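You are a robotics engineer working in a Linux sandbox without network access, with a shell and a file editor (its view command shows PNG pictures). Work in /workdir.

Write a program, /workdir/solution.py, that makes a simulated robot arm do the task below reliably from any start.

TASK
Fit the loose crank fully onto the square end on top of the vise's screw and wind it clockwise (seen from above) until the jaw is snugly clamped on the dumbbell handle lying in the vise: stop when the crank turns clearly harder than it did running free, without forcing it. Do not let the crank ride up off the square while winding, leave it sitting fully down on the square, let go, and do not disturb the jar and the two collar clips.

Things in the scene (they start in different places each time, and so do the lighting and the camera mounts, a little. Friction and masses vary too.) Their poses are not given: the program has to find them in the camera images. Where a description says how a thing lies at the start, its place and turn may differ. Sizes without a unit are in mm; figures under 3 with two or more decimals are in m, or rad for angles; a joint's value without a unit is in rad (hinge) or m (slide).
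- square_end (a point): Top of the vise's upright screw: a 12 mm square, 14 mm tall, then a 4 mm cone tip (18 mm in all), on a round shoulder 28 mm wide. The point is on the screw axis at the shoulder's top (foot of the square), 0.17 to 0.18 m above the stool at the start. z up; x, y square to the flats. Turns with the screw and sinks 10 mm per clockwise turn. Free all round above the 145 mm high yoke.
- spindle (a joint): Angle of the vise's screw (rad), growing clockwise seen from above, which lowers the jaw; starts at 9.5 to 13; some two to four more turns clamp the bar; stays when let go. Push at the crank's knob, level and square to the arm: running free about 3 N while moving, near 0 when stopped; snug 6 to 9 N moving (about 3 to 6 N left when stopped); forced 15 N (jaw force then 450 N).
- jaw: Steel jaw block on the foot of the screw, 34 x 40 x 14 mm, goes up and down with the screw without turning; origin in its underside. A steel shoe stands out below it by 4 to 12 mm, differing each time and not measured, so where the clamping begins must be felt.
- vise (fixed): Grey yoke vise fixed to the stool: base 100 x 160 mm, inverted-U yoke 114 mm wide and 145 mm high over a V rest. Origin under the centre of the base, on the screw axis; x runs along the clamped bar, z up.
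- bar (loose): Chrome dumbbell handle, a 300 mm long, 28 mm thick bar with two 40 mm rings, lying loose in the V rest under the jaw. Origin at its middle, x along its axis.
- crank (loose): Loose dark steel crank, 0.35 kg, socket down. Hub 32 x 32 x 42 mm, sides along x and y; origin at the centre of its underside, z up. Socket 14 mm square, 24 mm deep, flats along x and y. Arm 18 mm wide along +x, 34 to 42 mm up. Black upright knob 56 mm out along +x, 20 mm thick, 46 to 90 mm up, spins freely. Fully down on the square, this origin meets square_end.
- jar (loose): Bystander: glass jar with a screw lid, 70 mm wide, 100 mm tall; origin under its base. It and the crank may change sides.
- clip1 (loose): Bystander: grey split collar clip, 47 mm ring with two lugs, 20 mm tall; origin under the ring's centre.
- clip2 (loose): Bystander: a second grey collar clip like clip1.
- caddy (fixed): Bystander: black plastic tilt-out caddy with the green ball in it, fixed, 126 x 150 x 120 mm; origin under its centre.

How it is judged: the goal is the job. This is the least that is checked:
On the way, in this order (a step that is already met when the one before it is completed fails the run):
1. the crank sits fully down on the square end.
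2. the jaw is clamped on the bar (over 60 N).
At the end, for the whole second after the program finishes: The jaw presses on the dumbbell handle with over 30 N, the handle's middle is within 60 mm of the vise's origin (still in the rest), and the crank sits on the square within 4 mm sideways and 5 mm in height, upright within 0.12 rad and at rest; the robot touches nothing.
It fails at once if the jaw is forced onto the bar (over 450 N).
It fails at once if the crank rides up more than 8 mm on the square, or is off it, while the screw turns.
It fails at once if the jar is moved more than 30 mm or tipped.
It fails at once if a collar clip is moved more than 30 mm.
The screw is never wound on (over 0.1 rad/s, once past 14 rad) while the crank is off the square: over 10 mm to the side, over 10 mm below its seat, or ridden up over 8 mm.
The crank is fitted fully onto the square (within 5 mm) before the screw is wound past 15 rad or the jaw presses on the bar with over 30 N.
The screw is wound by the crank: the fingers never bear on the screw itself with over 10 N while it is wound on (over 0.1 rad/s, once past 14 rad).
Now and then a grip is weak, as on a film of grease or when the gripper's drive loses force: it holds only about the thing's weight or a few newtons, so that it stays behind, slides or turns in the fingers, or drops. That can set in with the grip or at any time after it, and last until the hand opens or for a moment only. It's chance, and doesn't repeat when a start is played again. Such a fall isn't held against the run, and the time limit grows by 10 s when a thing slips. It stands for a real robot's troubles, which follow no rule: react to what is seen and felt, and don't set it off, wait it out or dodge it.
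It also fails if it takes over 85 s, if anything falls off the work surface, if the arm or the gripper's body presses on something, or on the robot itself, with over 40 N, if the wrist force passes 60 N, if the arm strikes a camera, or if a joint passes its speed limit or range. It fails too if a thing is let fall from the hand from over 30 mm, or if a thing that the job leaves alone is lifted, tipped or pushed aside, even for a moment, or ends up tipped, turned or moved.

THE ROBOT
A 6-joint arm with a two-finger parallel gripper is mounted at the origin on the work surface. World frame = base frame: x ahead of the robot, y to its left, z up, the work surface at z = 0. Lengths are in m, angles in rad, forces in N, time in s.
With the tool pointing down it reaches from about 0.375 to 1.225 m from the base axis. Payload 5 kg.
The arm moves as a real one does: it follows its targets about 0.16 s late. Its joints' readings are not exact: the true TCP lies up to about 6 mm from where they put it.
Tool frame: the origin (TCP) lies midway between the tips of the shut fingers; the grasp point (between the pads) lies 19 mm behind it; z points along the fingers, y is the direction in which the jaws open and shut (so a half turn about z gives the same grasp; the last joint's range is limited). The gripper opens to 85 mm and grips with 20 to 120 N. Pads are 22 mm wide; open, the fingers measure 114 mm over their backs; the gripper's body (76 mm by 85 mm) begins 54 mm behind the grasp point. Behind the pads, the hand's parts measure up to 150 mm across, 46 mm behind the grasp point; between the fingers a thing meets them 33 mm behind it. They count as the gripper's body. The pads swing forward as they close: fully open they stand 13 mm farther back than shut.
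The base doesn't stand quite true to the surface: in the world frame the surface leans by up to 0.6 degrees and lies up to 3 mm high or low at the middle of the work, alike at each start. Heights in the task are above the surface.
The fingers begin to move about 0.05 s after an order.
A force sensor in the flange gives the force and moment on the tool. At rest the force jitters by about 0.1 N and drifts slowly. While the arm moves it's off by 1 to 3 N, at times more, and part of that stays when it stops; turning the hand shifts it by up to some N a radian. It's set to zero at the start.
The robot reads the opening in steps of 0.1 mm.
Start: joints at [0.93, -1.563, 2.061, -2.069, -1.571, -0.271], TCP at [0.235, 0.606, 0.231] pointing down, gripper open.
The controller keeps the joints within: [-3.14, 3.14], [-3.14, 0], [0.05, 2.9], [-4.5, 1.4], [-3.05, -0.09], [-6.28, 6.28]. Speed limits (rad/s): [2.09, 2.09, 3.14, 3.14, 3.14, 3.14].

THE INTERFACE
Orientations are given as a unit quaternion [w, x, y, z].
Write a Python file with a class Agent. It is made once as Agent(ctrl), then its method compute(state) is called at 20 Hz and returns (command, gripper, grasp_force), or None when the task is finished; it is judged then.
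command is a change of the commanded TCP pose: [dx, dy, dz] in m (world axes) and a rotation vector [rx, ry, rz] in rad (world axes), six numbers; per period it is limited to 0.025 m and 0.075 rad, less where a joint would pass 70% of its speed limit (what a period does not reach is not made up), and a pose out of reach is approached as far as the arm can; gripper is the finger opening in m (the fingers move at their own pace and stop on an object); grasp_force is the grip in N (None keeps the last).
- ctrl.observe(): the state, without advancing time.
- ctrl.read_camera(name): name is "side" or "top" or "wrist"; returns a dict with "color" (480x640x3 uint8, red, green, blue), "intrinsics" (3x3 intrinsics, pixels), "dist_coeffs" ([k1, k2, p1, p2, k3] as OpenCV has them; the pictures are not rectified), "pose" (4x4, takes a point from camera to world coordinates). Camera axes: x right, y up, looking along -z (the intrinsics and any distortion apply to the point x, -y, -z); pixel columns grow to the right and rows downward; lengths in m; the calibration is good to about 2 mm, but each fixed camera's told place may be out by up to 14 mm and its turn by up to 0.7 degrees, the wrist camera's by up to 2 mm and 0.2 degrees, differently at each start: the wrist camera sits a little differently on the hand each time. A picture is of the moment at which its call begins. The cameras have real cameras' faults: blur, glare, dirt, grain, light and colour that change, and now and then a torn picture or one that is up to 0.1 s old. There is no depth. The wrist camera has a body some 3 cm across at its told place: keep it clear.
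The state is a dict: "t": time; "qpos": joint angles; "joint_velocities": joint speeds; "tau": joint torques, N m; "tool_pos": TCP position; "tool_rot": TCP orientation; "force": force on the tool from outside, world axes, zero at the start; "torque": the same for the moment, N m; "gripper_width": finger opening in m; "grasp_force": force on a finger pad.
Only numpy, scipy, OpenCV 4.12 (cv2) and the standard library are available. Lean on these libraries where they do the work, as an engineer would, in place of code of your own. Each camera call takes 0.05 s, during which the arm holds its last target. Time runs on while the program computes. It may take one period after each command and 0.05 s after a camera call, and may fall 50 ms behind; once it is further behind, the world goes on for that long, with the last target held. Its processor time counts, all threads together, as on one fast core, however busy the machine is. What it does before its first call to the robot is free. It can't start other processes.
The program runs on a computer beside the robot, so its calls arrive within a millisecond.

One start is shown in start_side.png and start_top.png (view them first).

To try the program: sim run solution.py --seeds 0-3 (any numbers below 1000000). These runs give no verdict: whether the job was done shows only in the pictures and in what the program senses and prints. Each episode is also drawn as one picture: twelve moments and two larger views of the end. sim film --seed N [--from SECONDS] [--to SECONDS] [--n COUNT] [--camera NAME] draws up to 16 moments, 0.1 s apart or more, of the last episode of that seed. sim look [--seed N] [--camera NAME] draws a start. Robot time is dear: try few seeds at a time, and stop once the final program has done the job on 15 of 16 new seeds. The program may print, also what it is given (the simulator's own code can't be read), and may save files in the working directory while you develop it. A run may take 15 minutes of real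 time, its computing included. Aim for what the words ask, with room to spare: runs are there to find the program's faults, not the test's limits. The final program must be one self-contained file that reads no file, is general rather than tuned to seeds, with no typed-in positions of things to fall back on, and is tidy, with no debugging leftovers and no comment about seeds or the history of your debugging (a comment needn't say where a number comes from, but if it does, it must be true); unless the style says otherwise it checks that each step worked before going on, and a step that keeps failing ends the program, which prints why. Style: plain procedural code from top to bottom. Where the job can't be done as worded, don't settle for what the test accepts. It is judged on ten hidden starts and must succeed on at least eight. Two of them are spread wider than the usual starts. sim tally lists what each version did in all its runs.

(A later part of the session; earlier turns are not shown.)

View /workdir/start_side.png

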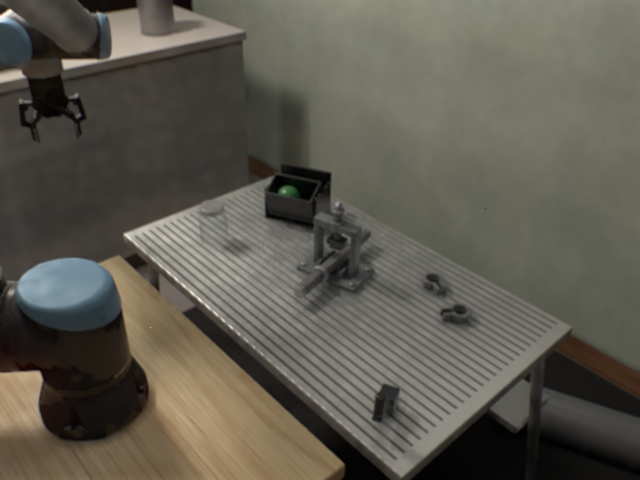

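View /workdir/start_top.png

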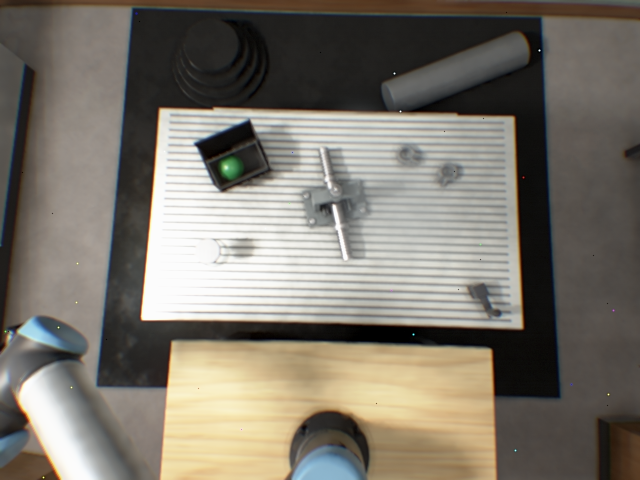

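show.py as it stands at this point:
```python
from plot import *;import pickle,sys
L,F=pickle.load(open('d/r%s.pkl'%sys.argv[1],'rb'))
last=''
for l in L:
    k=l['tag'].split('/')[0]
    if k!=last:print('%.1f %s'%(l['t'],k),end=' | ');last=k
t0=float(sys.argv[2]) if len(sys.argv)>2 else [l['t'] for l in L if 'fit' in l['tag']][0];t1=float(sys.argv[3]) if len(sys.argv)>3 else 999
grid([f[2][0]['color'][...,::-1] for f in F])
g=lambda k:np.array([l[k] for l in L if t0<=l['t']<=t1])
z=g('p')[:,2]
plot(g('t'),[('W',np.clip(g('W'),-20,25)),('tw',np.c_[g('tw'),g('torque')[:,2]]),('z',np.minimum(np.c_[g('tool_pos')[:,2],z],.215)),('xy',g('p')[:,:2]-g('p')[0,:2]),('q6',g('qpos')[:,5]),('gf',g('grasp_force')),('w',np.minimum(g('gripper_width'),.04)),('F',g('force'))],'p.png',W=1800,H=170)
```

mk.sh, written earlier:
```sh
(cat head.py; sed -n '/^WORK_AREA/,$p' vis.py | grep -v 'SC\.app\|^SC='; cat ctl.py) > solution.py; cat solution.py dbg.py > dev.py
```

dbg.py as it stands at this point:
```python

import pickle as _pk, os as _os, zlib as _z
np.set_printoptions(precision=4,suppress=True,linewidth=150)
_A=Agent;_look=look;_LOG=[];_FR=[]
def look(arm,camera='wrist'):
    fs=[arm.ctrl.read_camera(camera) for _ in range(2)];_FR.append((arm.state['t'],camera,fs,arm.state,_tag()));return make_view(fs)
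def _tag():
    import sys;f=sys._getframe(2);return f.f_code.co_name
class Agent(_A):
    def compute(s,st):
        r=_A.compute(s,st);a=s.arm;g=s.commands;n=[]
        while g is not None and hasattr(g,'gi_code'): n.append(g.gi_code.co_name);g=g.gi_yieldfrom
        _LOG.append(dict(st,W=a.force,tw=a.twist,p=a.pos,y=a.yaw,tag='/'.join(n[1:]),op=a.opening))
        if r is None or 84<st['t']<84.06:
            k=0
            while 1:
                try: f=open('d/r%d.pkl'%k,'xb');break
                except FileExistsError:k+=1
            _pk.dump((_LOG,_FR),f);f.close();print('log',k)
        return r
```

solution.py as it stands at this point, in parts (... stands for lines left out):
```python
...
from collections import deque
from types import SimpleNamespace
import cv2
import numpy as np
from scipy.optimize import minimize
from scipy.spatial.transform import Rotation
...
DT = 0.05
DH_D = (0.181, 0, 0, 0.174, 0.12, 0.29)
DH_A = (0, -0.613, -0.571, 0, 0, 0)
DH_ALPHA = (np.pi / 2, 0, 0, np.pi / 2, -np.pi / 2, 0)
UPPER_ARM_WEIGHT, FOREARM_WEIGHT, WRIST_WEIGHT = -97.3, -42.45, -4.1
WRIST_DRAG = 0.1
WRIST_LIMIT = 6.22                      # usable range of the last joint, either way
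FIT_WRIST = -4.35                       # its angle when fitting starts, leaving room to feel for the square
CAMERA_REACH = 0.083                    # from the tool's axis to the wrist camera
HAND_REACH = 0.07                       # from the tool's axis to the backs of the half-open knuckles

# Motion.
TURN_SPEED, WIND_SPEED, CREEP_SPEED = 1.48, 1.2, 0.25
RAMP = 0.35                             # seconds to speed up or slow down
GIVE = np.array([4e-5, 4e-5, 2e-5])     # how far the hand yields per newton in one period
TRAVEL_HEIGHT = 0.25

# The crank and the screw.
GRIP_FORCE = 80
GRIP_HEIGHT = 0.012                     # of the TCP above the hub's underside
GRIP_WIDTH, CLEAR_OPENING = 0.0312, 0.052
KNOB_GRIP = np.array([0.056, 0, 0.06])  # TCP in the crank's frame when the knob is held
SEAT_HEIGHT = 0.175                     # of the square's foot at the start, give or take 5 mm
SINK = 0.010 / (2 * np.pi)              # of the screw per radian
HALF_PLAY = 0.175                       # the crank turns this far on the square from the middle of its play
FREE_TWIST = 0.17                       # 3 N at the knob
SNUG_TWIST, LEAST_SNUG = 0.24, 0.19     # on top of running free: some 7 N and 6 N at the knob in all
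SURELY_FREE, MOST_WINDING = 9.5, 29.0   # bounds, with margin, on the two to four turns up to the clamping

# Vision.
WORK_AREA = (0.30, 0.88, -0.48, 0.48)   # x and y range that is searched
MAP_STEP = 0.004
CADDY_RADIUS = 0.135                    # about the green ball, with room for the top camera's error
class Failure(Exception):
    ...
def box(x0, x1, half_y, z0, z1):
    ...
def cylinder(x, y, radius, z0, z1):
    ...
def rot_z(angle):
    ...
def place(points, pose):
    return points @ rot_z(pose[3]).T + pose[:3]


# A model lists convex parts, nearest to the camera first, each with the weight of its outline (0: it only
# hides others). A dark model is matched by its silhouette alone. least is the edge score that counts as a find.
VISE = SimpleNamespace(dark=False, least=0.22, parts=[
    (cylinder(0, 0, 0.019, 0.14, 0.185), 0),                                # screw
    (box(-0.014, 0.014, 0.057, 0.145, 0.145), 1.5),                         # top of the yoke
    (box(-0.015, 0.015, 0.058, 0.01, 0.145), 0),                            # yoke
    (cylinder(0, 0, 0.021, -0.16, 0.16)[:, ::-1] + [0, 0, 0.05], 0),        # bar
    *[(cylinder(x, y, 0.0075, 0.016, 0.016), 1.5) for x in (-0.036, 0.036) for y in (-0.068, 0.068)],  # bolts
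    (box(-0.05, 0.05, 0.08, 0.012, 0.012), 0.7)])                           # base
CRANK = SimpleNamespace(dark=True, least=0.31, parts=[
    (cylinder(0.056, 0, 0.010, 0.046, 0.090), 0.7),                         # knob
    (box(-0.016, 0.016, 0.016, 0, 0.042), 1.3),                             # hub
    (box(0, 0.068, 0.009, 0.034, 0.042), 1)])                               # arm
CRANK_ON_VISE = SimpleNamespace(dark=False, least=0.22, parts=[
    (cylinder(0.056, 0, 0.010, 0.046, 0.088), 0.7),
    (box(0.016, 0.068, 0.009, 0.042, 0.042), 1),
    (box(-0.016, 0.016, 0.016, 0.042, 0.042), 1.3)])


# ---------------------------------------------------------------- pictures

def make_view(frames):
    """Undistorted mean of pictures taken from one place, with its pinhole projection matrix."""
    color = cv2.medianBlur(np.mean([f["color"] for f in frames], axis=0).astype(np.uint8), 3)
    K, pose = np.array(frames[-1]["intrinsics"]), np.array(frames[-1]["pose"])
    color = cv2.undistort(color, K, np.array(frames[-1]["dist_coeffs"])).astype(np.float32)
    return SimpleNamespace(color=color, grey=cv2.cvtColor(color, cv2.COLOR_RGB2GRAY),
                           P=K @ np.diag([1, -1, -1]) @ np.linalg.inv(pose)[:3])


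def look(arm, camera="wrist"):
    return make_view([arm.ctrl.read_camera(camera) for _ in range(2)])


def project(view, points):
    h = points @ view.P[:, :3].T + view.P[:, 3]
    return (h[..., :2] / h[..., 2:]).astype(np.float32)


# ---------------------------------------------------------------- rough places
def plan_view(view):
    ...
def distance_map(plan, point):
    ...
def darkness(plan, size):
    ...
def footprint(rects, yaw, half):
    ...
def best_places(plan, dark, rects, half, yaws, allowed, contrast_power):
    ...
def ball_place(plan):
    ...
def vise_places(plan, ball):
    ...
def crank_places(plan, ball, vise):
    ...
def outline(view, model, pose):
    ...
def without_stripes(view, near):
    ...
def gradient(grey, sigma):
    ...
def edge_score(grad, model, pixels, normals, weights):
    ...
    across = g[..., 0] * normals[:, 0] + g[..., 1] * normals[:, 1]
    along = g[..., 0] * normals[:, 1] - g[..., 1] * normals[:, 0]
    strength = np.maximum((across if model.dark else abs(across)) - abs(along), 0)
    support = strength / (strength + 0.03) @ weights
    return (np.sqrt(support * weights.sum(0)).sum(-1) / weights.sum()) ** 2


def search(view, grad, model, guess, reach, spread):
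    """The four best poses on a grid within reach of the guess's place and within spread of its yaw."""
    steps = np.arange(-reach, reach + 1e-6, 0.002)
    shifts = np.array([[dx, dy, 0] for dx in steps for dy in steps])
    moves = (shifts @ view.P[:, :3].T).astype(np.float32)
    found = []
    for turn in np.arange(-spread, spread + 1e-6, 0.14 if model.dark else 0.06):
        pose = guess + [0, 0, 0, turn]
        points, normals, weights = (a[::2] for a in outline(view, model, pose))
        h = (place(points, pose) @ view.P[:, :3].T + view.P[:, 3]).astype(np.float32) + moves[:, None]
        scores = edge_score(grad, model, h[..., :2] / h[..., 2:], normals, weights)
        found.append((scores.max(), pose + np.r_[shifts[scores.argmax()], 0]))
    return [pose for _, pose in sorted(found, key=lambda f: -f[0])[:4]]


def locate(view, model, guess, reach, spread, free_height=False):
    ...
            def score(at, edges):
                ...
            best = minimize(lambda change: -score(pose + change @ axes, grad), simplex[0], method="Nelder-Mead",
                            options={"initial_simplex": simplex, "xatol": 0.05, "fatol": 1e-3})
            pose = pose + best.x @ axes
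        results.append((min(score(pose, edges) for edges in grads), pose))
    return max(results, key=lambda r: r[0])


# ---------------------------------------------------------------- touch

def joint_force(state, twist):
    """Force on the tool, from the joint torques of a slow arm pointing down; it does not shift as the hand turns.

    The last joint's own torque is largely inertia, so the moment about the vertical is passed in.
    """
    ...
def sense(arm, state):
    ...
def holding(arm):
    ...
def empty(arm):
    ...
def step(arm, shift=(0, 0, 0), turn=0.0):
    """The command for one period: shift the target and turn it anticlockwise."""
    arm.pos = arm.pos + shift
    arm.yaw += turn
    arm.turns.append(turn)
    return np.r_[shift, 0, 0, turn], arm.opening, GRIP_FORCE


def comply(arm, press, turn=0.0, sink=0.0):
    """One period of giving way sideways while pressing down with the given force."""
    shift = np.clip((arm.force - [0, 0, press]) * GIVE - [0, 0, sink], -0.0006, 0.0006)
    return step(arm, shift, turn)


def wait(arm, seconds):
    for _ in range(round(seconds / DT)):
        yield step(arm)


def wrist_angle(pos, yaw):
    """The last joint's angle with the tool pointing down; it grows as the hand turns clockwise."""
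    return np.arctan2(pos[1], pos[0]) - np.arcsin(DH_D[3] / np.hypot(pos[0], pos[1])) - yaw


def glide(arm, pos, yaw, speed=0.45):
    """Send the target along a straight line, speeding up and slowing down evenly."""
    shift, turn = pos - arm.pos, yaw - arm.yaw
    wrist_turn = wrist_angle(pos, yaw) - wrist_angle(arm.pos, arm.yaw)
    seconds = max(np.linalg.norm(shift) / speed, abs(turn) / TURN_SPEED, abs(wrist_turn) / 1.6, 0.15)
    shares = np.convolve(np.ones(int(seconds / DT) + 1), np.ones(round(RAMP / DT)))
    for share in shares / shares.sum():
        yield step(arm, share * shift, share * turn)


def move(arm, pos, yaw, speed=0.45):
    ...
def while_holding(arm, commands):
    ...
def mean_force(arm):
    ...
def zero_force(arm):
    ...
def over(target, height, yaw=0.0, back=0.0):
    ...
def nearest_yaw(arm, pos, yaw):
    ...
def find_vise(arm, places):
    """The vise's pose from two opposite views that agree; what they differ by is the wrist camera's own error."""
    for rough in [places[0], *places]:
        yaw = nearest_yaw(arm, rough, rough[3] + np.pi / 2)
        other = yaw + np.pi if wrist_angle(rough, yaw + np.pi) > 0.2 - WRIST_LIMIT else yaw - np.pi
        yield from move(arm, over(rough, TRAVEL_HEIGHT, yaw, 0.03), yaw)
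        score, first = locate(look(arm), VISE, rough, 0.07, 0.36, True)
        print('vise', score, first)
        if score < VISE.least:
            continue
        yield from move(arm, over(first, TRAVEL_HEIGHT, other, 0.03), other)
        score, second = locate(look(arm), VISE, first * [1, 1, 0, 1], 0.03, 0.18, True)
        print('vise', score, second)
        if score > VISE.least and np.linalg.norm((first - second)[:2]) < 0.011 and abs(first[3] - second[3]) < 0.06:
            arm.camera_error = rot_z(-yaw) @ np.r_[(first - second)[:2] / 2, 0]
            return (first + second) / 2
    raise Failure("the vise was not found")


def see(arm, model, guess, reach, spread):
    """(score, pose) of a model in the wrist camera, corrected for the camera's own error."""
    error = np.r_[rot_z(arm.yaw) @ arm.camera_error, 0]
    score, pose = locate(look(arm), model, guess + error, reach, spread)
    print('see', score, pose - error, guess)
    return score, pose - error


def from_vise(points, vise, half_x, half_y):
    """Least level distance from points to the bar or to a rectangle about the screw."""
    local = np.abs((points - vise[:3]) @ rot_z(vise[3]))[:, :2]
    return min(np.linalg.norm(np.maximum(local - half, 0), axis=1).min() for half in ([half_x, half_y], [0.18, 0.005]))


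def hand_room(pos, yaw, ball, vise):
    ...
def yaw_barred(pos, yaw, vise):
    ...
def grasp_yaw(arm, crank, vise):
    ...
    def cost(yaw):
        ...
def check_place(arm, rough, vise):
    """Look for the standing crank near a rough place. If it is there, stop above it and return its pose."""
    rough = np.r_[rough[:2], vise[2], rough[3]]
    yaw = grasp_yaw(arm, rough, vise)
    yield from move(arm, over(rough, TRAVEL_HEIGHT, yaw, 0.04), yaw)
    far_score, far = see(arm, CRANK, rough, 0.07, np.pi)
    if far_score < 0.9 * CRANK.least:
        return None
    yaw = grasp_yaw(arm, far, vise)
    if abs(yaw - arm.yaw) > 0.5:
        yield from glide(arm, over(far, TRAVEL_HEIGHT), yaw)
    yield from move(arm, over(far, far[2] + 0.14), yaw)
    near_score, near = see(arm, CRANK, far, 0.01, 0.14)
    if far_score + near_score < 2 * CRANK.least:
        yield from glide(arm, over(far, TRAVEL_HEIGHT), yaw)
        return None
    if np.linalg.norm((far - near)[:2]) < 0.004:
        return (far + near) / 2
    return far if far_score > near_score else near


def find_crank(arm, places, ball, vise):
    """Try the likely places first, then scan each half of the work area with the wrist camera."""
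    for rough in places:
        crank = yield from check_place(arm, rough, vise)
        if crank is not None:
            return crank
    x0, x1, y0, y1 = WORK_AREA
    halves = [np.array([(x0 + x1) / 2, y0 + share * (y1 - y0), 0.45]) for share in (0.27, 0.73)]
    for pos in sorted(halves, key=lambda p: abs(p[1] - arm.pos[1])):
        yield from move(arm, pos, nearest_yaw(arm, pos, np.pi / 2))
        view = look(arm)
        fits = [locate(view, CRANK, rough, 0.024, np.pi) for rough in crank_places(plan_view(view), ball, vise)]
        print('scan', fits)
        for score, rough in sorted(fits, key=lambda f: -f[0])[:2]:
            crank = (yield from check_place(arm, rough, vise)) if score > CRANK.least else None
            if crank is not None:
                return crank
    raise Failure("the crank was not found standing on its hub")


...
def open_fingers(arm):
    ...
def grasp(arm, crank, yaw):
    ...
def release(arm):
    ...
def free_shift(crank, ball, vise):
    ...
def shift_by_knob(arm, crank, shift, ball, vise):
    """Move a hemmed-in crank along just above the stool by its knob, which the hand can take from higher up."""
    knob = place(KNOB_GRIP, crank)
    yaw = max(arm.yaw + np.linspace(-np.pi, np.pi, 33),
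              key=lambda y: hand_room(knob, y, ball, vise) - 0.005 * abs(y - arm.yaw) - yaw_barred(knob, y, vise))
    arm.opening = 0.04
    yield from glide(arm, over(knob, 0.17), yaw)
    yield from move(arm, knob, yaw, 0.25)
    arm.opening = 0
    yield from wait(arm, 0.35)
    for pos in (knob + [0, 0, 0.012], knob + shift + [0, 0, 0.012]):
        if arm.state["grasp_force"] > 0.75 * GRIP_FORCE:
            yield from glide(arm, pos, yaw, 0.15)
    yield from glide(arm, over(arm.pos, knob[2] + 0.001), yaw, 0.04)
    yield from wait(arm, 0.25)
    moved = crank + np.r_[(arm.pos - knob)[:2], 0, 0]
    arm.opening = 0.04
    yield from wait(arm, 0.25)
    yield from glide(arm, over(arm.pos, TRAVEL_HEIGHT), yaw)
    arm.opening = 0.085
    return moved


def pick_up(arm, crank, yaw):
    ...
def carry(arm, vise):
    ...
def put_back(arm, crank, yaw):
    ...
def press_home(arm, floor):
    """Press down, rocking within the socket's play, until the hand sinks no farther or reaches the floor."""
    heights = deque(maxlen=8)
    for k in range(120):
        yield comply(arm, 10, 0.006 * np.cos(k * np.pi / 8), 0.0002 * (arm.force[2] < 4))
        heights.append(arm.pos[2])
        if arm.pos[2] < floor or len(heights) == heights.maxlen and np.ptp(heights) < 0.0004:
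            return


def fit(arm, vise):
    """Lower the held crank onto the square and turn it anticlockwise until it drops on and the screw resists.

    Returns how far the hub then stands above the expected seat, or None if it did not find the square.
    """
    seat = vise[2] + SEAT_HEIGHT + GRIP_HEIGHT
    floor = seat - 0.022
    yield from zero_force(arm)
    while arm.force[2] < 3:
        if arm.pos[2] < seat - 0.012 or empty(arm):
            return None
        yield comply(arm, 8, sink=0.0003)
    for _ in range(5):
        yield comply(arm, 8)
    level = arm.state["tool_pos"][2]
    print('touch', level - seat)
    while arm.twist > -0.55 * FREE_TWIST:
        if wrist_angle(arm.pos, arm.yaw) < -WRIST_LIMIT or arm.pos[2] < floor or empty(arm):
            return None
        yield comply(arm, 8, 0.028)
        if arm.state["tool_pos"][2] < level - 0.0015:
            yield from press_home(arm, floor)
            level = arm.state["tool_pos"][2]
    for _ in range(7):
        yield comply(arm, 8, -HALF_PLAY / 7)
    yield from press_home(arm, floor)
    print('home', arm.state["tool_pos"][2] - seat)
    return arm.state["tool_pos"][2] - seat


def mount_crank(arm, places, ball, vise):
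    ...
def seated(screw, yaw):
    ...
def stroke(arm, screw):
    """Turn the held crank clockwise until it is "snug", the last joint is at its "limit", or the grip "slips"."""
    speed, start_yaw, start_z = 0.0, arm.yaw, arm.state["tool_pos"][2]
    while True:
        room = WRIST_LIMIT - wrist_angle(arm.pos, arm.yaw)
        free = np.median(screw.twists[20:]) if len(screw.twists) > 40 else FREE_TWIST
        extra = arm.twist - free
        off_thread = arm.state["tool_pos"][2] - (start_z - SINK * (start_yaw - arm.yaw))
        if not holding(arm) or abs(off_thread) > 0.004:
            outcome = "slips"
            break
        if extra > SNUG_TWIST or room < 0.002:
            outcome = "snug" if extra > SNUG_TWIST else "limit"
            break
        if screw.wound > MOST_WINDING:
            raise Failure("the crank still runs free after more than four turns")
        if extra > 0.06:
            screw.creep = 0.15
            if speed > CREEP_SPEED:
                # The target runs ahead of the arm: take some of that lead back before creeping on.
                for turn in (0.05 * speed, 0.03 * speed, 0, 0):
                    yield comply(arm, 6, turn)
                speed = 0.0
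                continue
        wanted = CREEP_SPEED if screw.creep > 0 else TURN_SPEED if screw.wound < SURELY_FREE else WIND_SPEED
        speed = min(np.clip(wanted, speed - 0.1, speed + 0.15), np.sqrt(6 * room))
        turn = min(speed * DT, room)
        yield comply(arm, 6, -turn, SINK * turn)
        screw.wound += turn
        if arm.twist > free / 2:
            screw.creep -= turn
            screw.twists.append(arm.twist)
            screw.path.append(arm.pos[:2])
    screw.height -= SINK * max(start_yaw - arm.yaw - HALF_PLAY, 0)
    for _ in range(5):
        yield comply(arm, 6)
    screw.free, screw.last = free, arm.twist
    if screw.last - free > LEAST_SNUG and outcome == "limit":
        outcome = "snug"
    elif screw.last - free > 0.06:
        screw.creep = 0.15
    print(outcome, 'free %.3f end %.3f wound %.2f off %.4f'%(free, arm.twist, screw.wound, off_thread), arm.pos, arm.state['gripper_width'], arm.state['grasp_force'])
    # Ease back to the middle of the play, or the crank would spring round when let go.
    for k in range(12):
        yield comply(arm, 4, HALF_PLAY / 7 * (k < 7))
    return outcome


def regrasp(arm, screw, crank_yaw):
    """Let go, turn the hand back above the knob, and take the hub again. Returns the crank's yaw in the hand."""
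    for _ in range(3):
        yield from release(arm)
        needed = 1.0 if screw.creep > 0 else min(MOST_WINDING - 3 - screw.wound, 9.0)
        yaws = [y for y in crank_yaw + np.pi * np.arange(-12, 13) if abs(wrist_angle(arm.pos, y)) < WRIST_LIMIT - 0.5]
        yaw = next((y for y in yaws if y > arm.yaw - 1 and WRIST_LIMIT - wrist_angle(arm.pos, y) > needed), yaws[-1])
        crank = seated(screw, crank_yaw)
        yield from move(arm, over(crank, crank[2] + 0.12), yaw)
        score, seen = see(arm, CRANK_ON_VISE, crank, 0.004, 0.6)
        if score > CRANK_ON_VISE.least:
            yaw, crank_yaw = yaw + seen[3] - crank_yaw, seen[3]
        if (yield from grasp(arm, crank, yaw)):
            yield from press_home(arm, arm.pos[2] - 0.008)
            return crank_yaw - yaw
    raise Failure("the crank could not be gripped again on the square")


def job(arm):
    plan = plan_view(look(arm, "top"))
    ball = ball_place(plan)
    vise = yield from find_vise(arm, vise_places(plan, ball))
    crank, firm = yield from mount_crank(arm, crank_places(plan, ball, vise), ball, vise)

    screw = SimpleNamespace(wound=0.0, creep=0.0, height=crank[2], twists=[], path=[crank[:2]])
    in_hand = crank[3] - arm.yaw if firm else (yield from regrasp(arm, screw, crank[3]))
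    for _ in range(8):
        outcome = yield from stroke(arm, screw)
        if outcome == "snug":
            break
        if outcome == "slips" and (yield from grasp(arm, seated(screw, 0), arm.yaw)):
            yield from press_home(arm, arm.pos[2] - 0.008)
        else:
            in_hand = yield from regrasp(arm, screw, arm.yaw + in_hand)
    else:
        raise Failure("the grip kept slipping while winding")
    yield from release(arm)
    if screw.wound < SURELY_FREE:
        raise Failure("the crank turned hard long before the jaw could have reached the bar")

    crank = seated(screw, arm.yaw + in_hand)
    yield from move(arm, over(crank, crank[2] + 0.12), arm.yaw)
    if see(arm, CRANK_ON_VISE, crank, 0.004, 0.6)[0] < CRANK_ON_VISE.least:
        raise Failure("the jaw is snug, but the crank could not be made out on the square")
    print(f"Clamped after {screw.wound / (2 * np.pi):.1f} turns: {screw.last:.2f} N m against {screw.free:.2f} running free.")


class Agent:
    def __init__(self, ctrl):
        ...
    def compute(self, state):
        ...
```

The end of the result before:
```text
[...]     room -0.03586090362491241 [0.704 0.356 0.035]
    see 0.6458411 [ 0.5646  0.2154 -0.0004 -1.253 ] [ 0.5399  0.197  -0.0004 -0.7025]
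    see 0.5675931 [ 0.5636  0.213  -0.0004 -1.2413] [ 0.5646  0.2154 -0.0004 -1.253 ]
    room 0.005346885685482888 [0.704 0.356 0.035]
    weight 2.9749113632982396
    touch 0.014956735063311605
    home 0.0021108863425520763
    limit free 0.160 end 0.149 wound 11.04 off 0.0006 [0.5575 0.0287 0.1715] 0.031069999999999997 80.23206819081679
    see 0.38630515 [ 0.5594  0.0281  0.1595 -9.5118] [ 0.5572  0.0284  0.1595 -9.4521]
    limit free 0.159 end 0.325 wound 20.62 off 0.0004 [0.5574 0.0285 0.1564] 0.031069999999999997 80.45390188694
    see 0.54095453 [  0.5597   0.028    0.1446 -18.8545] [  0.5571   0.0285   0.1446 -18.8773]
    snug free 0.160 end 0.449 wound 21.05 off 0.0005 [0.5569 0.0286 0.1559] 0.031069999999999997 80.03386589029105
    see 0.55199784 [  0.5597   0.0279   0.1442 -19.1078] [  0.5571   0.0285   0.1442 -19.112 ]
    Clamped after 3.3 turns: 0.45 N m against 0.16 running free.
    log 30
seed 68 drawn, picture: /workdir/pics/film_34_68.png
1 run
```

```bash
cd /workdir; python3 - <<'E'
s=open('solution.py').read()
def R(a,b,n=1):
    global s
    assert s.count(a)>=1,a
    s=s.replace(a,b)
a=s.index("def search(");b=s.index("# ---------------------------------------------------------------- touch")
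s=s[:a]+'''def search(views, grads, model, guess, reach, spread):
    """The four best poses on a grid within reach of the guess's place and within spread of its yaw."""
    steps = np.arange(-reach, reach + 1e-6, 0.002)
    shifts = np.array([[dx, dy, 0] for dx in steps for dy in steps])
    found = []
    for turn in np.arange(-spread, spread + 1e-6, 0.14 if model is CRANK else 0.06):
        pose, scores = guess + [0, 0, 0, turn], 0
        for view, grad in zip(views, grads):
            points, normals, weights = (a[::2] for a in outline(view, model, pose))
            h = (place(points, pose) @ view.P[:, :3].T + view.P[:, 3]).astype(np.float32)
            h = h + (shifts @ view.P[:, :3].T).astype(np.float32)[:, None]
            scores = scores + edge_score(grad, model, h[..., :2] / h[..., 2:], normals, weights)
        found.append((scores.max(), pose + np.r_[shifts[scores.argmax()], 0]))
    return [pose for _, pose in sorted(found, key=lambda f: -f[0])[:4]]


def locate(views, model, guess, reach, spread):
    """(score, pose) of a model near a guess, over all the views: a grid search, then a climb on coarse and on
    fine edges. Only the vise's height is fitted; the crank's follows from what it stands on."""
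    coarse = [gradient(without_stripes(v, guess), 2.0) if model is VISE else gradient(v.grey, 1.4) for v in views]
    fine = [gradient(v.grey, 1.1) for v in views]
    axes = np.diag([0.001, 0.001, 0.002, 0.015])[[True, True, model is VISE, True]]
    simplex = np.vstack([np.zeros(len(axes)), np.eye(len(axes))])

    def score(pose, outlines, grads):
        return np.mean([edge_score(grad, model, project(view, place(points, pose))[None], normals, weights)
                        for view, grad, (points, normals, weights) in zip(views, grads, outlines)])

    results = []
    for pose in search(views, coarse, model, guess, reach, spread):
        for grads in (coarse, fine):
            outlines = [outline(view, model, pose) for view in views]
            best = minimize(lambda change: -score(pose + change @ axes, outlines, grads), simplex[0],
                            method="Nelder-Mead", options={"initial_simplex": simplex, "xatol": 0.05, "fatol": 1e-3})
            pose = pose + best.x @ axes
        results.append((min(score(pose, outlines, coarse), -best.fun), pose))
    return max(results, key=lambda r: r[0])


'''+s[b:]
R('''def make_view(frames):
    """Undistorted mean of pictures taken from one place, with its pinhole projection matrix."""
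''','''def look(arm, camera="wrist"):
    """Undistorted mean of two pictures with its projection matrix, corrected for the camera's known error."""
    frames = [arm.ctrl.read_camera(camera) for _ in range(2)]
''')
R('''np.array(frames[-1]["pose"])
''','''np.array(frames[-1]["pose"])
    if camera == "wrist":
        pose[:3, 3] -= rot_z(arm.yaw) @ arm.camera_error
''')
R('''def look(arm, camera="wrist"):
    return make_view([arm.ctrl.read_camera(camera) for _ in range(2)])


''','')
R("locate(look(arm), VISE, rough, 0.07, 0.36, True)","locate([look(arm)], VISE, rough, 0.07, 0.36)")
R("locate(look(arm), VISE, first * [1, 1, 0, 1], 0.03, 0.18, True)","locate([look(arm)], VISE, first * [1, 1, 0, 1], 0.03, 0.18)")
a=s.index("def see(");b=s.index("def from_vise(");s=s[:a]+s[b:]
R("see(arm, CRANK_ON_VISE,","locate([look(arm)], CRANK_ON_VISE,")
R("locate(view, CRANK, rough","locate([view], CRANK, rough")
a=s.index("    far_score, far = see(");b=s.index("def find_crank(")
s=s[:a]+'''    views = [look(arm)]
    score, far = locate(views, CRANK, rough, 0.07, np.pi)
    print('far', score, far)
    if 0.9 * CRANK.least < score < 1.5 * CRANK.least:
        # Shadows and reflections shift against the crank when it is seen from other places.
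        for side in (0.09, -0.09):
            yield from move(arm, over(rough, TRAVEL_HEIGHT, yaw, -0.03) + rot_z(yaw) @ [0, side, 0], yaw)
            views.append(look(arm))
        score, far = locate(views, CRANK, rough, 0.07, np.pi)
        print('far3', score, far)
    if score < CRANK.least:
        return None
    yaw = grasp_yaw(arm, far, vise)
    if abs(yaw - arm.yaw) > 0.5 or len(views) > 1:
        yield from glide(arm, over(far, TRAVEL_HEIGHT), yaw)
    yield from move(arm, over(far, far[2] + 0.14), yaw)
    score, near = locate(views + [look(arm)], CRANK, far, 0.006, 0.14)
    print('near', score, near)
    if score > 0.9 * CRANK.least:
        return near
    yield from glide(arm, over(far, TRAVEL_HEIGHT), yaw)
    return None


'''+s[b:]
R("def glide(arm, pos, yaw, speed=0.45):","def glide(arm, pos, yaw, speed=0.45, ramp=0.35):");R("round(RAMP / DT)","round(ramp / DT)");R("RAMP = 0.35                             # seconds to speed up or slow down\n","")
R("speeding up and slowing down evenly.","taking ramp seconds to speed up and to slow down.")
R('''    for pos in (knob + [0, 0, 0.012], knob + shift + [0, 0, 0.012]):
        if arm.state["grasp_force"] > 0.75 * GRIP_FORCE:
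            yield from glide(arm, pos, yaw, 0.15)
''','''    # The long ramp keeps the crank from swinging about its freely spinning knob.
    for pos, ramp in ((knob + [0, 0, 0.008], 0.3), (knob + shift + [0, 0, 0.008], 0.9)):
        if arm.state["grasp_force"] > 0.75 * GRIP_FORCE:
            yield from glide(arm, pos, yaw, 0.08, ramp)
''')
R("0.24, 0.19 ","0.24, 0.18 ")
open('solution.py','w').write(s)
s=open('dbg.py').read()
a=s.index("def look(");b=s.index("class Agent")
s=s[:a]+'''def look(arm,camera='wrist'):
    c=arm.ctrl;fs=[]
    def rc(n): fs.append(c.read_camera(n));return fs[-1]
    arm.ctrl=SimpleNamespace(read_camera=rc);v=_look(arm,camera);arm.ctrl=c;_FR.append((arm.state['t'],camera,fs,arm.state,''));return v
_loc=locate
def locate(vs,m,*a):
    r=_loc(vs,m,*a)
    if m is CRANK_ON_VISE: print('onvise %.2f'%r[0],r[1]-a[0])
    return r
'''+s[b:]
open('dbg.py','w').write(s)
E
sh mk.sh; for s in 21 29 101 102; do sim run dev.py --seeds $s > o_$s.txt & done; wait; cat o_*.txt; rm o_*
```

```text
seed 101: ran (56.94 s, 0.89 s of it while the program computed)
  peaks (forces smoothed over 0.04 s; joint_speed as a share of its limit): {'wrist_N': 13.95, 'joint_speed': 0.51}
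  printed:
    vise 0.40938762 [ 0.5235 -0.1157 -0.0027  0.0468]
    vise 0.32378075 [ 0.5264 -0.1128 -0.0001  0.0583]
    far 0.6173354983329773 [ 0.4845  0.2667 -0.0014  0.666 ]
    near 0.6287349462509155 [ 0.4842  0.2659 -0.0014  0.6659]
    room 0.05836810532928227 [0.716 0.168 0.035]
    weight 3.7112520104763242
    touch 0.013007288451101995
    touch -0.0006429517696199816
    home -0.0005264883490415928
    limit free 0.170 end 0.207 wound 9.97 off 0.0009 [ 0.5226 -0.1129  0.1698] 0.031069999999999997 80.39842191617936
    onvise 0.46 [ 0.0023 -0.0004  0.     -0.0019]
    snug free 0.166 end 0.454 wound 15.37 off 0.0005 [ 0.5235 -0.114   0.1611] 0.031069999999999997 80.18163576722145
    onvise 0.52 [ 0.0011 -0.0002  0.      0.0012]
    Clamped after 2.4 turns: 0.45 N m against 0.17 running free.
    log 31
seed 101 drawn, picture: /workdir/pics/film_40_101.png
1 run
seed 102: ran (58.65 s, 1.1 s of it while the program computed)
  peaks (forces smoothed over 0.04 s; joint_speed as a share of its limit): {'wrist_N': 16.92, 'joint_speed': 0.47}
  printed:
    vise 0.38774866 [ 0.6012 -0.0486 -0.0042 -0.1338]
    vise 0.3062838 [ 0.6046 -0.0503  0.0033 -0.126 ]
    far 0.5687573552131653 [ 0.4597  0.2    -0.0005 -2.1436]
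    near 0.5970972776412964 [ 0.46    0.1992 -0.0005 -2.1459]
    room -0.013846977397753105 [0.632 0.204 0.035]
    far 0.5705162286758423 [ 0.4213  0.1894 -0.0005 -2.1771]
    near 0.5962804555892944 [ 0.4213  0.1887 -0.0005 -2.176 ]
    room 0.027794711356501967 [0.632 0.204 0.035]
    weight 3.325446655657983
    touch 0.0020920960010116785
    home 0.0022297396590868768
    limit free 0.160 end 0.152 wound 10.88 off 0.0009 [ 0.6013 -0.0493  0.172 ] 0.031069999999999997 79.78147393092513
    onvise 0.51 [ 0.0015 -0.0001  0.     -0.01  ]
    snug free 0.158 end 0.431 wound 18.85 off 0.0005 [ 0.6015 -0.0494  0.1593] 0.031069999999999997 80.23842247319408
    onvise 0.56 [-0.0002 -0.0012  0.      0.0111]
    Clamped after 3.0 turns: 0.43 N m against 0.16 running free.
    log 32
seed 102 drawn, picture: /workdir/pics/film_41_102.png
1 run
seed 21: ran (64.84 s, 3.39 s of it while the program computed)
  peaks (forces smoothed over 0.04 s; joint_speed as a share of its limit): {'wrist_N': 13.98, 'joint_speed': 0.49}
  printed:
    vise 0.3523755 [ 0.4977  0.0448 -0.0002 -0.2575]
    vise 0.4052778 [ 0.5001  0.0439 -0.0013 -0.2559]
    far 0.3190636932849884 [ 0.5152  0.2583 -0.0007 -5.2715]
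    far3 0.2943013608455658 [ 0.5623  0.2898 -0.0007 -2.4479]
    far 0.25017592310905457 [ 0.7623 -0.1971 -0.0007 -3.3153]
    far 0.23273368179798126 [ 0.6937 -0.2646 -0.0007  1.49  ]
    far 0.31043943762779236 [ 0.5202  0.2591 -0.0007  3.5236]
    far3 0.35694238543510437 [ 0.5649  0.2887 -0.0007 -2.4759]
    near 0.3158777356147766 [ 0.5629  0.2892 -0.0007 -2.4548]
    room 0.015427969522991969 [0.692 0.368 0.035]
    weight 3.055700614126602
    touch 0.011662253952207963
    home -0.001044528999559119
    limit free 0.166 end 0.173 wound 12.13 off 0.0009 [0.4956 0.044  0.1664] 0.031069999999999997 79.9794993019168
    onvise 0.59 [ 0.002   0.0006  0.     -0.0542]
    snug free 0.163 end 0.425 wound 17.61 off 0.0004 [0.4969 0.0438 0.1576] 0.031069999999999997 80.50273261964321
    onvise 0.54 [0.0025 0.0003 0.     0.0571]
    Clamped after 2.8 turns: 0.42 N m against 0.16 running free.
    log 34
seed 21 drawn, picture: /workdir/pics/film_38_21.png
1 run
seed 29: ran (64.25 s, 1.05 s of it while the program computed)
  peaks (forces smoothed over 0.04 s; joint_speed as a share of its limit): {'wrist_N': 14.33, 'joint_speed': 0.48}
  printed:
    vise 0.38272357 [ 0.6241  0.0898  0.0009 -0.1462]
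    vise 0.50666225 [ 0.6278  0.092   0.0009 -0.1396]
    far 0.5519827008247375 [0.5196 0.19   0.0009 2.1792]
    near 0.5585856437683105 [0.5196 0.1899 0.0009 2.1854]
    room -0.030814639374247402 [0.636 0.316 0.035]
    far 0.5383437275886536 [0.4447 0.1942 0.0009 2.3132]
    near 0.5623860955238342 [0.4451 0.1943 0.0009 2.3273]
    room 0.02314885399147104 [0.636 0.316 0.035]
    weight 3.0895598263517243
    touch 0.013225813873481512
    home -0.00023694810235888597
    limit free 0.162 end 0.118 wound 12.00 off 0.0008 [0.6247 0.0897 0.169 ] 0.03094 80.02687555504963
    onvise 0.39 [ 0.0001 -0.0011  0.      0.008 ]
    snug free 0.161 end 0.455 wound 18.56 off 0.0005 [0.6243 0.09   0.1586] 0.03094 80.22075619683164
    onvise 0.38 [-0.     -0.0003  0.      0.0038]
    Clamped after 3.0 turns: 0.46 N m against 0.16 running free.
    log 33
seed 29 drawn, picture: /workdir/pics/film_39_29.png
1 run
```

```bash
cd /workdir; python3 show.py 31 >/dev/null; cp p.png p1.png; python3 show.py 31 15 30 >/dev/null
```

View /workdir/p1.png

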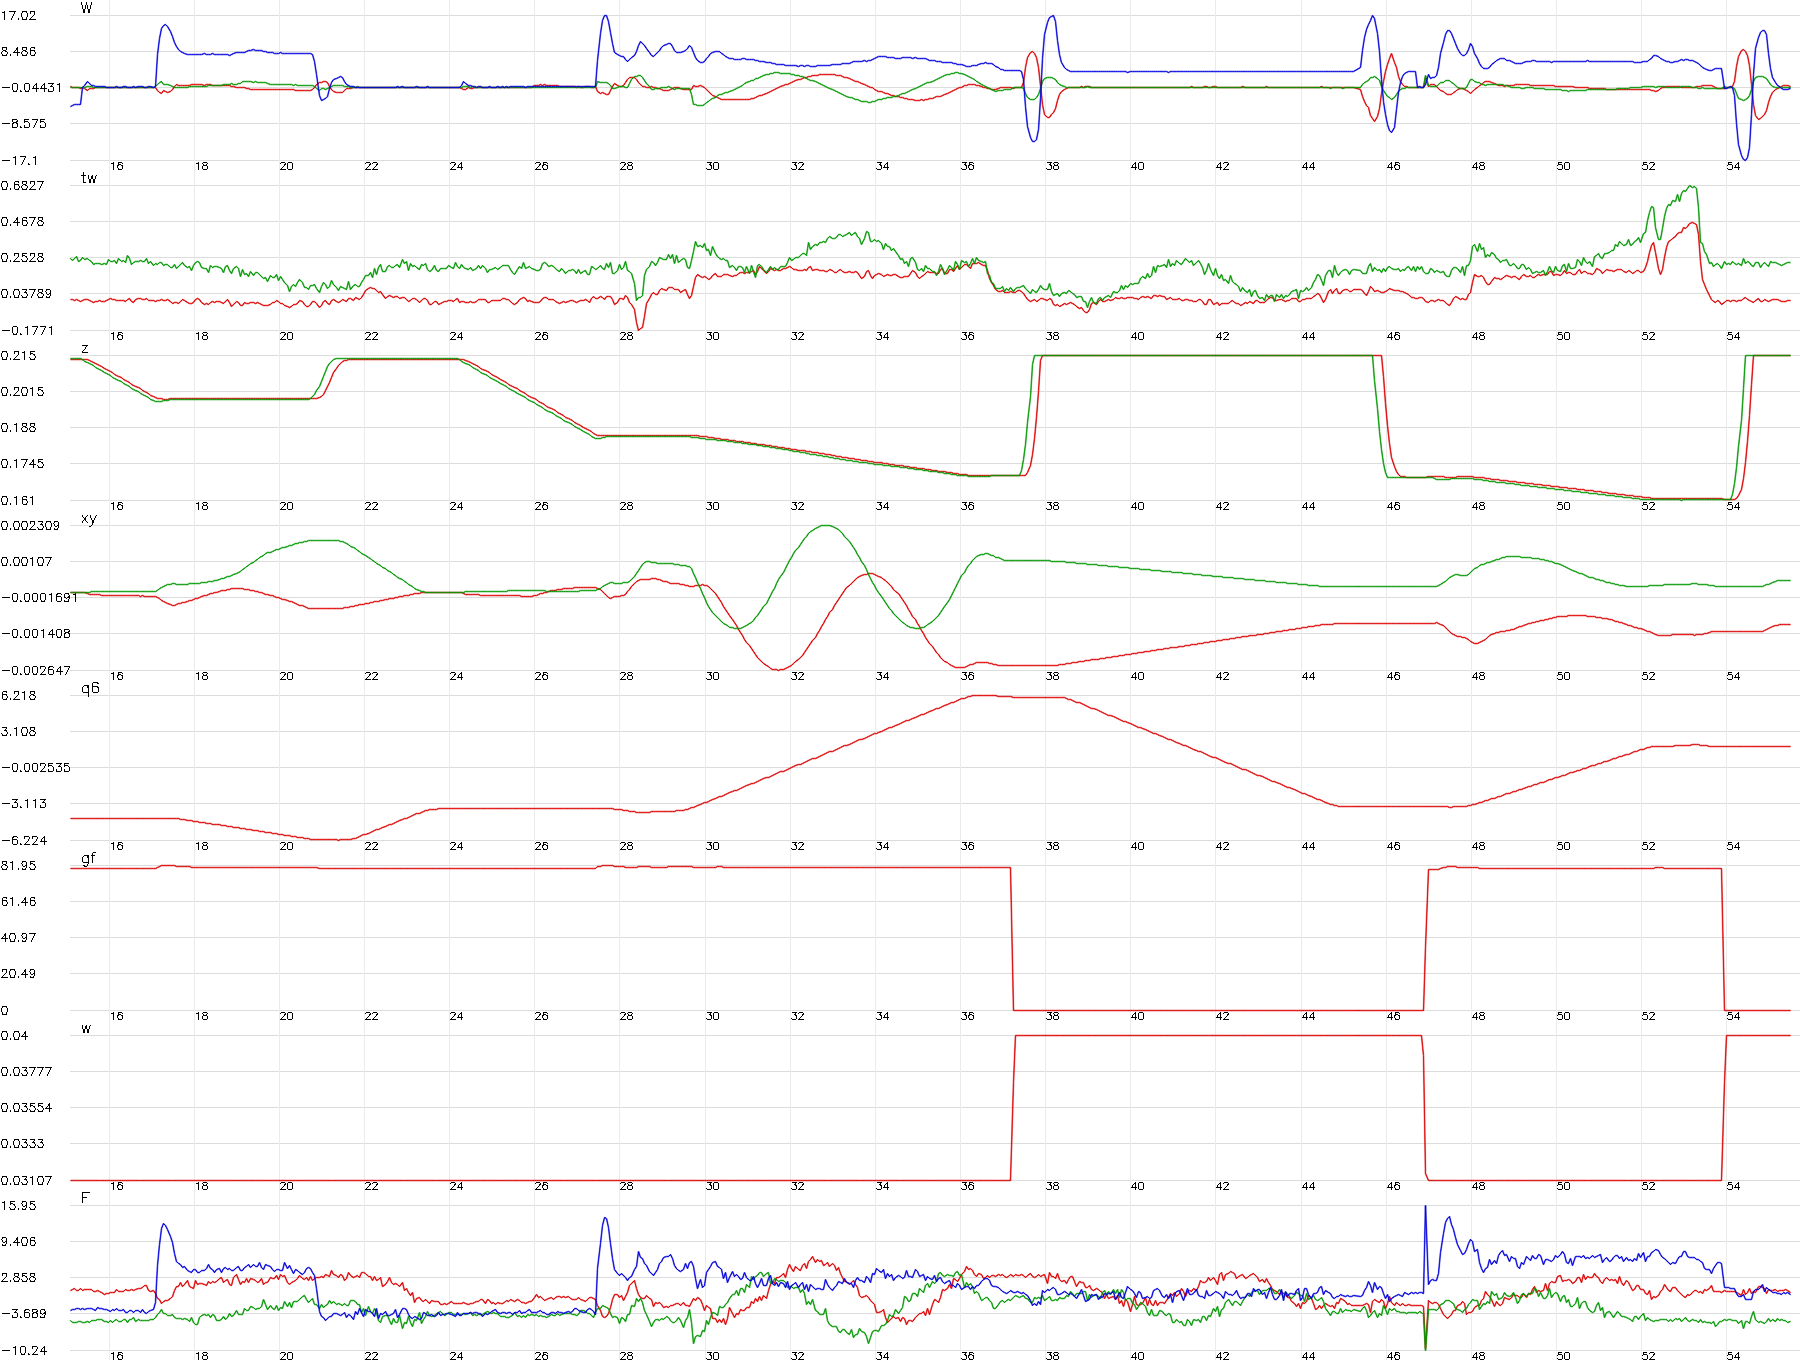

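```bash
cd /workdir; python3 - <<'E'
s=open('solution.py').read()
def R(a,b,n=1):
    global s
    assert s.count(a)>=1,a
    s=s.replace(a,b)
R("dark=True, least=0.31","dark=True, least=0.27");R("0.9 * CRANK.least < score < 1.5 * CRANK.least","CRANK.least < score < 1.7 * CRANK.least");R("if score > 0.9 * CRANK.least:","if score > CRANK.least:")
R("if score > CRANK.least else None","if score > 1.1 * CRANK.least else None")
R("0.24, 0.18 ","0.22, 0.18 ");R("0.03 * speed, 0, 0","0.01 * speed, 0, 0")
R('''    arm.pos = arm.pos + shift
    arm.yaw += turn
    arm.turns.append(turn)
''','''    arm.turns.append(wrist_angle(arm.pos + shift, turn) - wrist_angle(arm.pos, 0))
    arm.pos = arm.pos + shift
    arm.yaw += turn
''')
R('''def comply(arm, press, turn=0.0, sink=0.0):
    """One period of giving way sideways while pressing down with the given force."""
    shift = np.clip((arm.force - [0, 0, press]) * GIVE - [0, 0, sink], -0.0006, 0.0006)
    return step(arm, shift, turn)
''','''def comply(arm, press, turn=0.0, feed=(0, 0, 0)):
    """One period of giving way sideways while pressing down with the given force; the last joint makes the turn."""
    shift = np.clip((arm.force - [0, 0, press]) * GIVE, -0.0006, 0.0006) + feed
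    return step(arm, shift, turn + wrist_angle(arm.pos + shift, 0) - wrist_angle(arm.pos, 0))
''')
R("0.0002 * (arm.force[2] < 4))","(0, 0, -0.0002 * (arm.force[2] < 4)))");R("sink=0.0003","feed=(0, 0, -0.0003)");R("-turn, SINK * turn)","-turn, (0, 0, -SINK * turn))")
a=s.index("    while arm.twist > -0.55");b=s.index("    for _ in range(7):")
s=s[:a]+'''    # The cone centres the socket less closely than the square needs, so the hand also circles a little.
    k = np.arange(1, 101)
    radius = WOBBLE * np.minimum(k / 5, 1)
    circle = np.c_[radius * np.cos(k * np.pi / 5), radius * np.sin(k * np.pi / 5), 0 * k]
    wobble = list(np.diff(circle, axis=0, prepend=0)) if level > seat + 0.005 else []
    while arm.twist > -0.55 * FREE_TWIST:
        if wrist_angle(arm.pos, arm.yaw) < -WRIST_LIMIT or arm.pos[2] < floor or empty(arm):
            return None
        yield comply(arm, 8, 0.028, wobble.pop(0) if wobble else (0, 0, 0))
        if arm.state["tool_pos"][2] < level - 0.0015:
            yield from press_home(arm, floor)
            level, wobble = arm.state["tool_pos"][2], []
'''+s[b:]
R("TRAVEL_HEIGHT = 0.25\n","WOBBLE = 0.002                          # radius of the circles made while feeling for the square\nTRAVEL_HEIGHT = 0.25\n")
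open('solution.py','w').write(s)
E
cat > fx.py <<'E'

def job(arm):
    plan = plan_view(look(arm, "top"));ball = ball_place(plan)
    vise = yield from find_vise(arm, vise_places(plan, ball))
    yield from mount_crank(arm, crank_places(plan, ball, vise), ball, vise)
    rng=np.random.default_rng(int(vise[0]*1e4));top=vise[2]+SEAT_HEIGHT+GRIP_HEIGHT+.021
    while arm.state['t']<73:
        yield from glide(arm,over(arm.pos,top),arm.yaw,.06)
        e=rot_z(rng.uniform(0,6.28))@[rng.choice([1.5e-3,2.5e-3,3.5e-3]),0,0]
        yield from move(arm,over(vise,top)+e,wrist_angle(vise,0)-FIT_WRIST-rng.uniform(0,.4))
        t=arm.state['t'];r=yield from fit(arm,vise);print('TRIAL',e*1e3,r,round(arm.state['t']-t,1),arm.state['qpos'][5].round(2),(arm.pos-vise[:3])*1e3)
E
cat solution.py fx.py dbg.py > c.py; for s in 101 1; do sim run c.py --seeds $s > o_$s.txt & done; wait; grep -hE 'seed|TRIAL|peaks|log|grip|slip' o_*.txt; rm o_*
```

```text
seed 1: ran (81.1 s, 0.7 s of it while the program computed)
  peaks (forces smoothed over 0.04 s; joint_speed as a share of its limit): {'wrist_N': 14.98, 'joint_speed': 0.49}
    TRIAL [ 0.1626 -2.4947  0.    ] 0.0022196505109255416 5.3 -4.35 [ -0.9706  -0.6106 188.7915]
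    TRIAL [-0.6454  1.3541  0.    ] 0.0021954746472132025 5.5 -4.27 [ -0.7899  -0.7493 188.6765]
    TRIAL [-3.4988  0.0913  0.    ] 0.0023824940893602264 7.7 -5.9 [ -1.7553  -0.7152 188.8813]
    TRIAL [-1.2586  0.8161  0.    ] 0.008958437287410748 4.8 -4.5 [ -0.7644  -0.6013 195.5188]
    TRIAL [0.0485 1.4992 0.    ] 0.002406891973931541 7.4 -5.91 [ -1.7251  -0.5984 188.9177]
    TRIAL [-1.2703  0.7978  0.    ] 0.0024238928313072283 7.4 -5.92 [ -1.7439  -0.6083 188.9288]
    TRIAL [2.9609 1.8664 0.    ] 0.0025132009407518585 7.6 -5.98 [ -1.7552  -0.6714 189.0086]
    log 36
seed 1 drawn, picture: /workdir/pics/film_42_1.png
seed 101: ran (79.67 s, 0.77 s of it while the program computed)
  peaks (forces smoothed over 0.04 s; joint_speed as a share of its limit): {'wrist_N': 14.94, 'joint_speed': 0.51}
    TRIAL [ 3.4178 -0.7541  0.    ] -0.0004084706874778743 7.2 -5.33 [ -1.3709   2.555  186.0526]
    TRIAL [ 1.2594 -0.8149  0.    ] -0.00038908202048240637 7.1 -5.34 [ -1.4141   2.5201 186.0728]
    TRIAL [-1.5708  3.1277  0.    ] -0.0003225101855814372 7.0 -5.38 [ -1.5071   2.4917 186.146 ]
    TRIAL [-0.2008  2.4919  0.    ] -0.000254433961928785 6.8 -5.42 [ -1.6023   2.4859 186.2117]
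    TRIAL [-2.4478 -2.5016  0.    ] -0.00021250337388920015 7.2 -5.44 [ -1.5401   2.5545 186.2529]
    TRIAL [-2.7492  2.1661  0.    ] -0.0001404757113616928 7.0 -5.49 [ -1.7854   2.3561 186.3279]
    log 35
seed 101 drawn, picture: /workdir/pics/film_43_101.png
```

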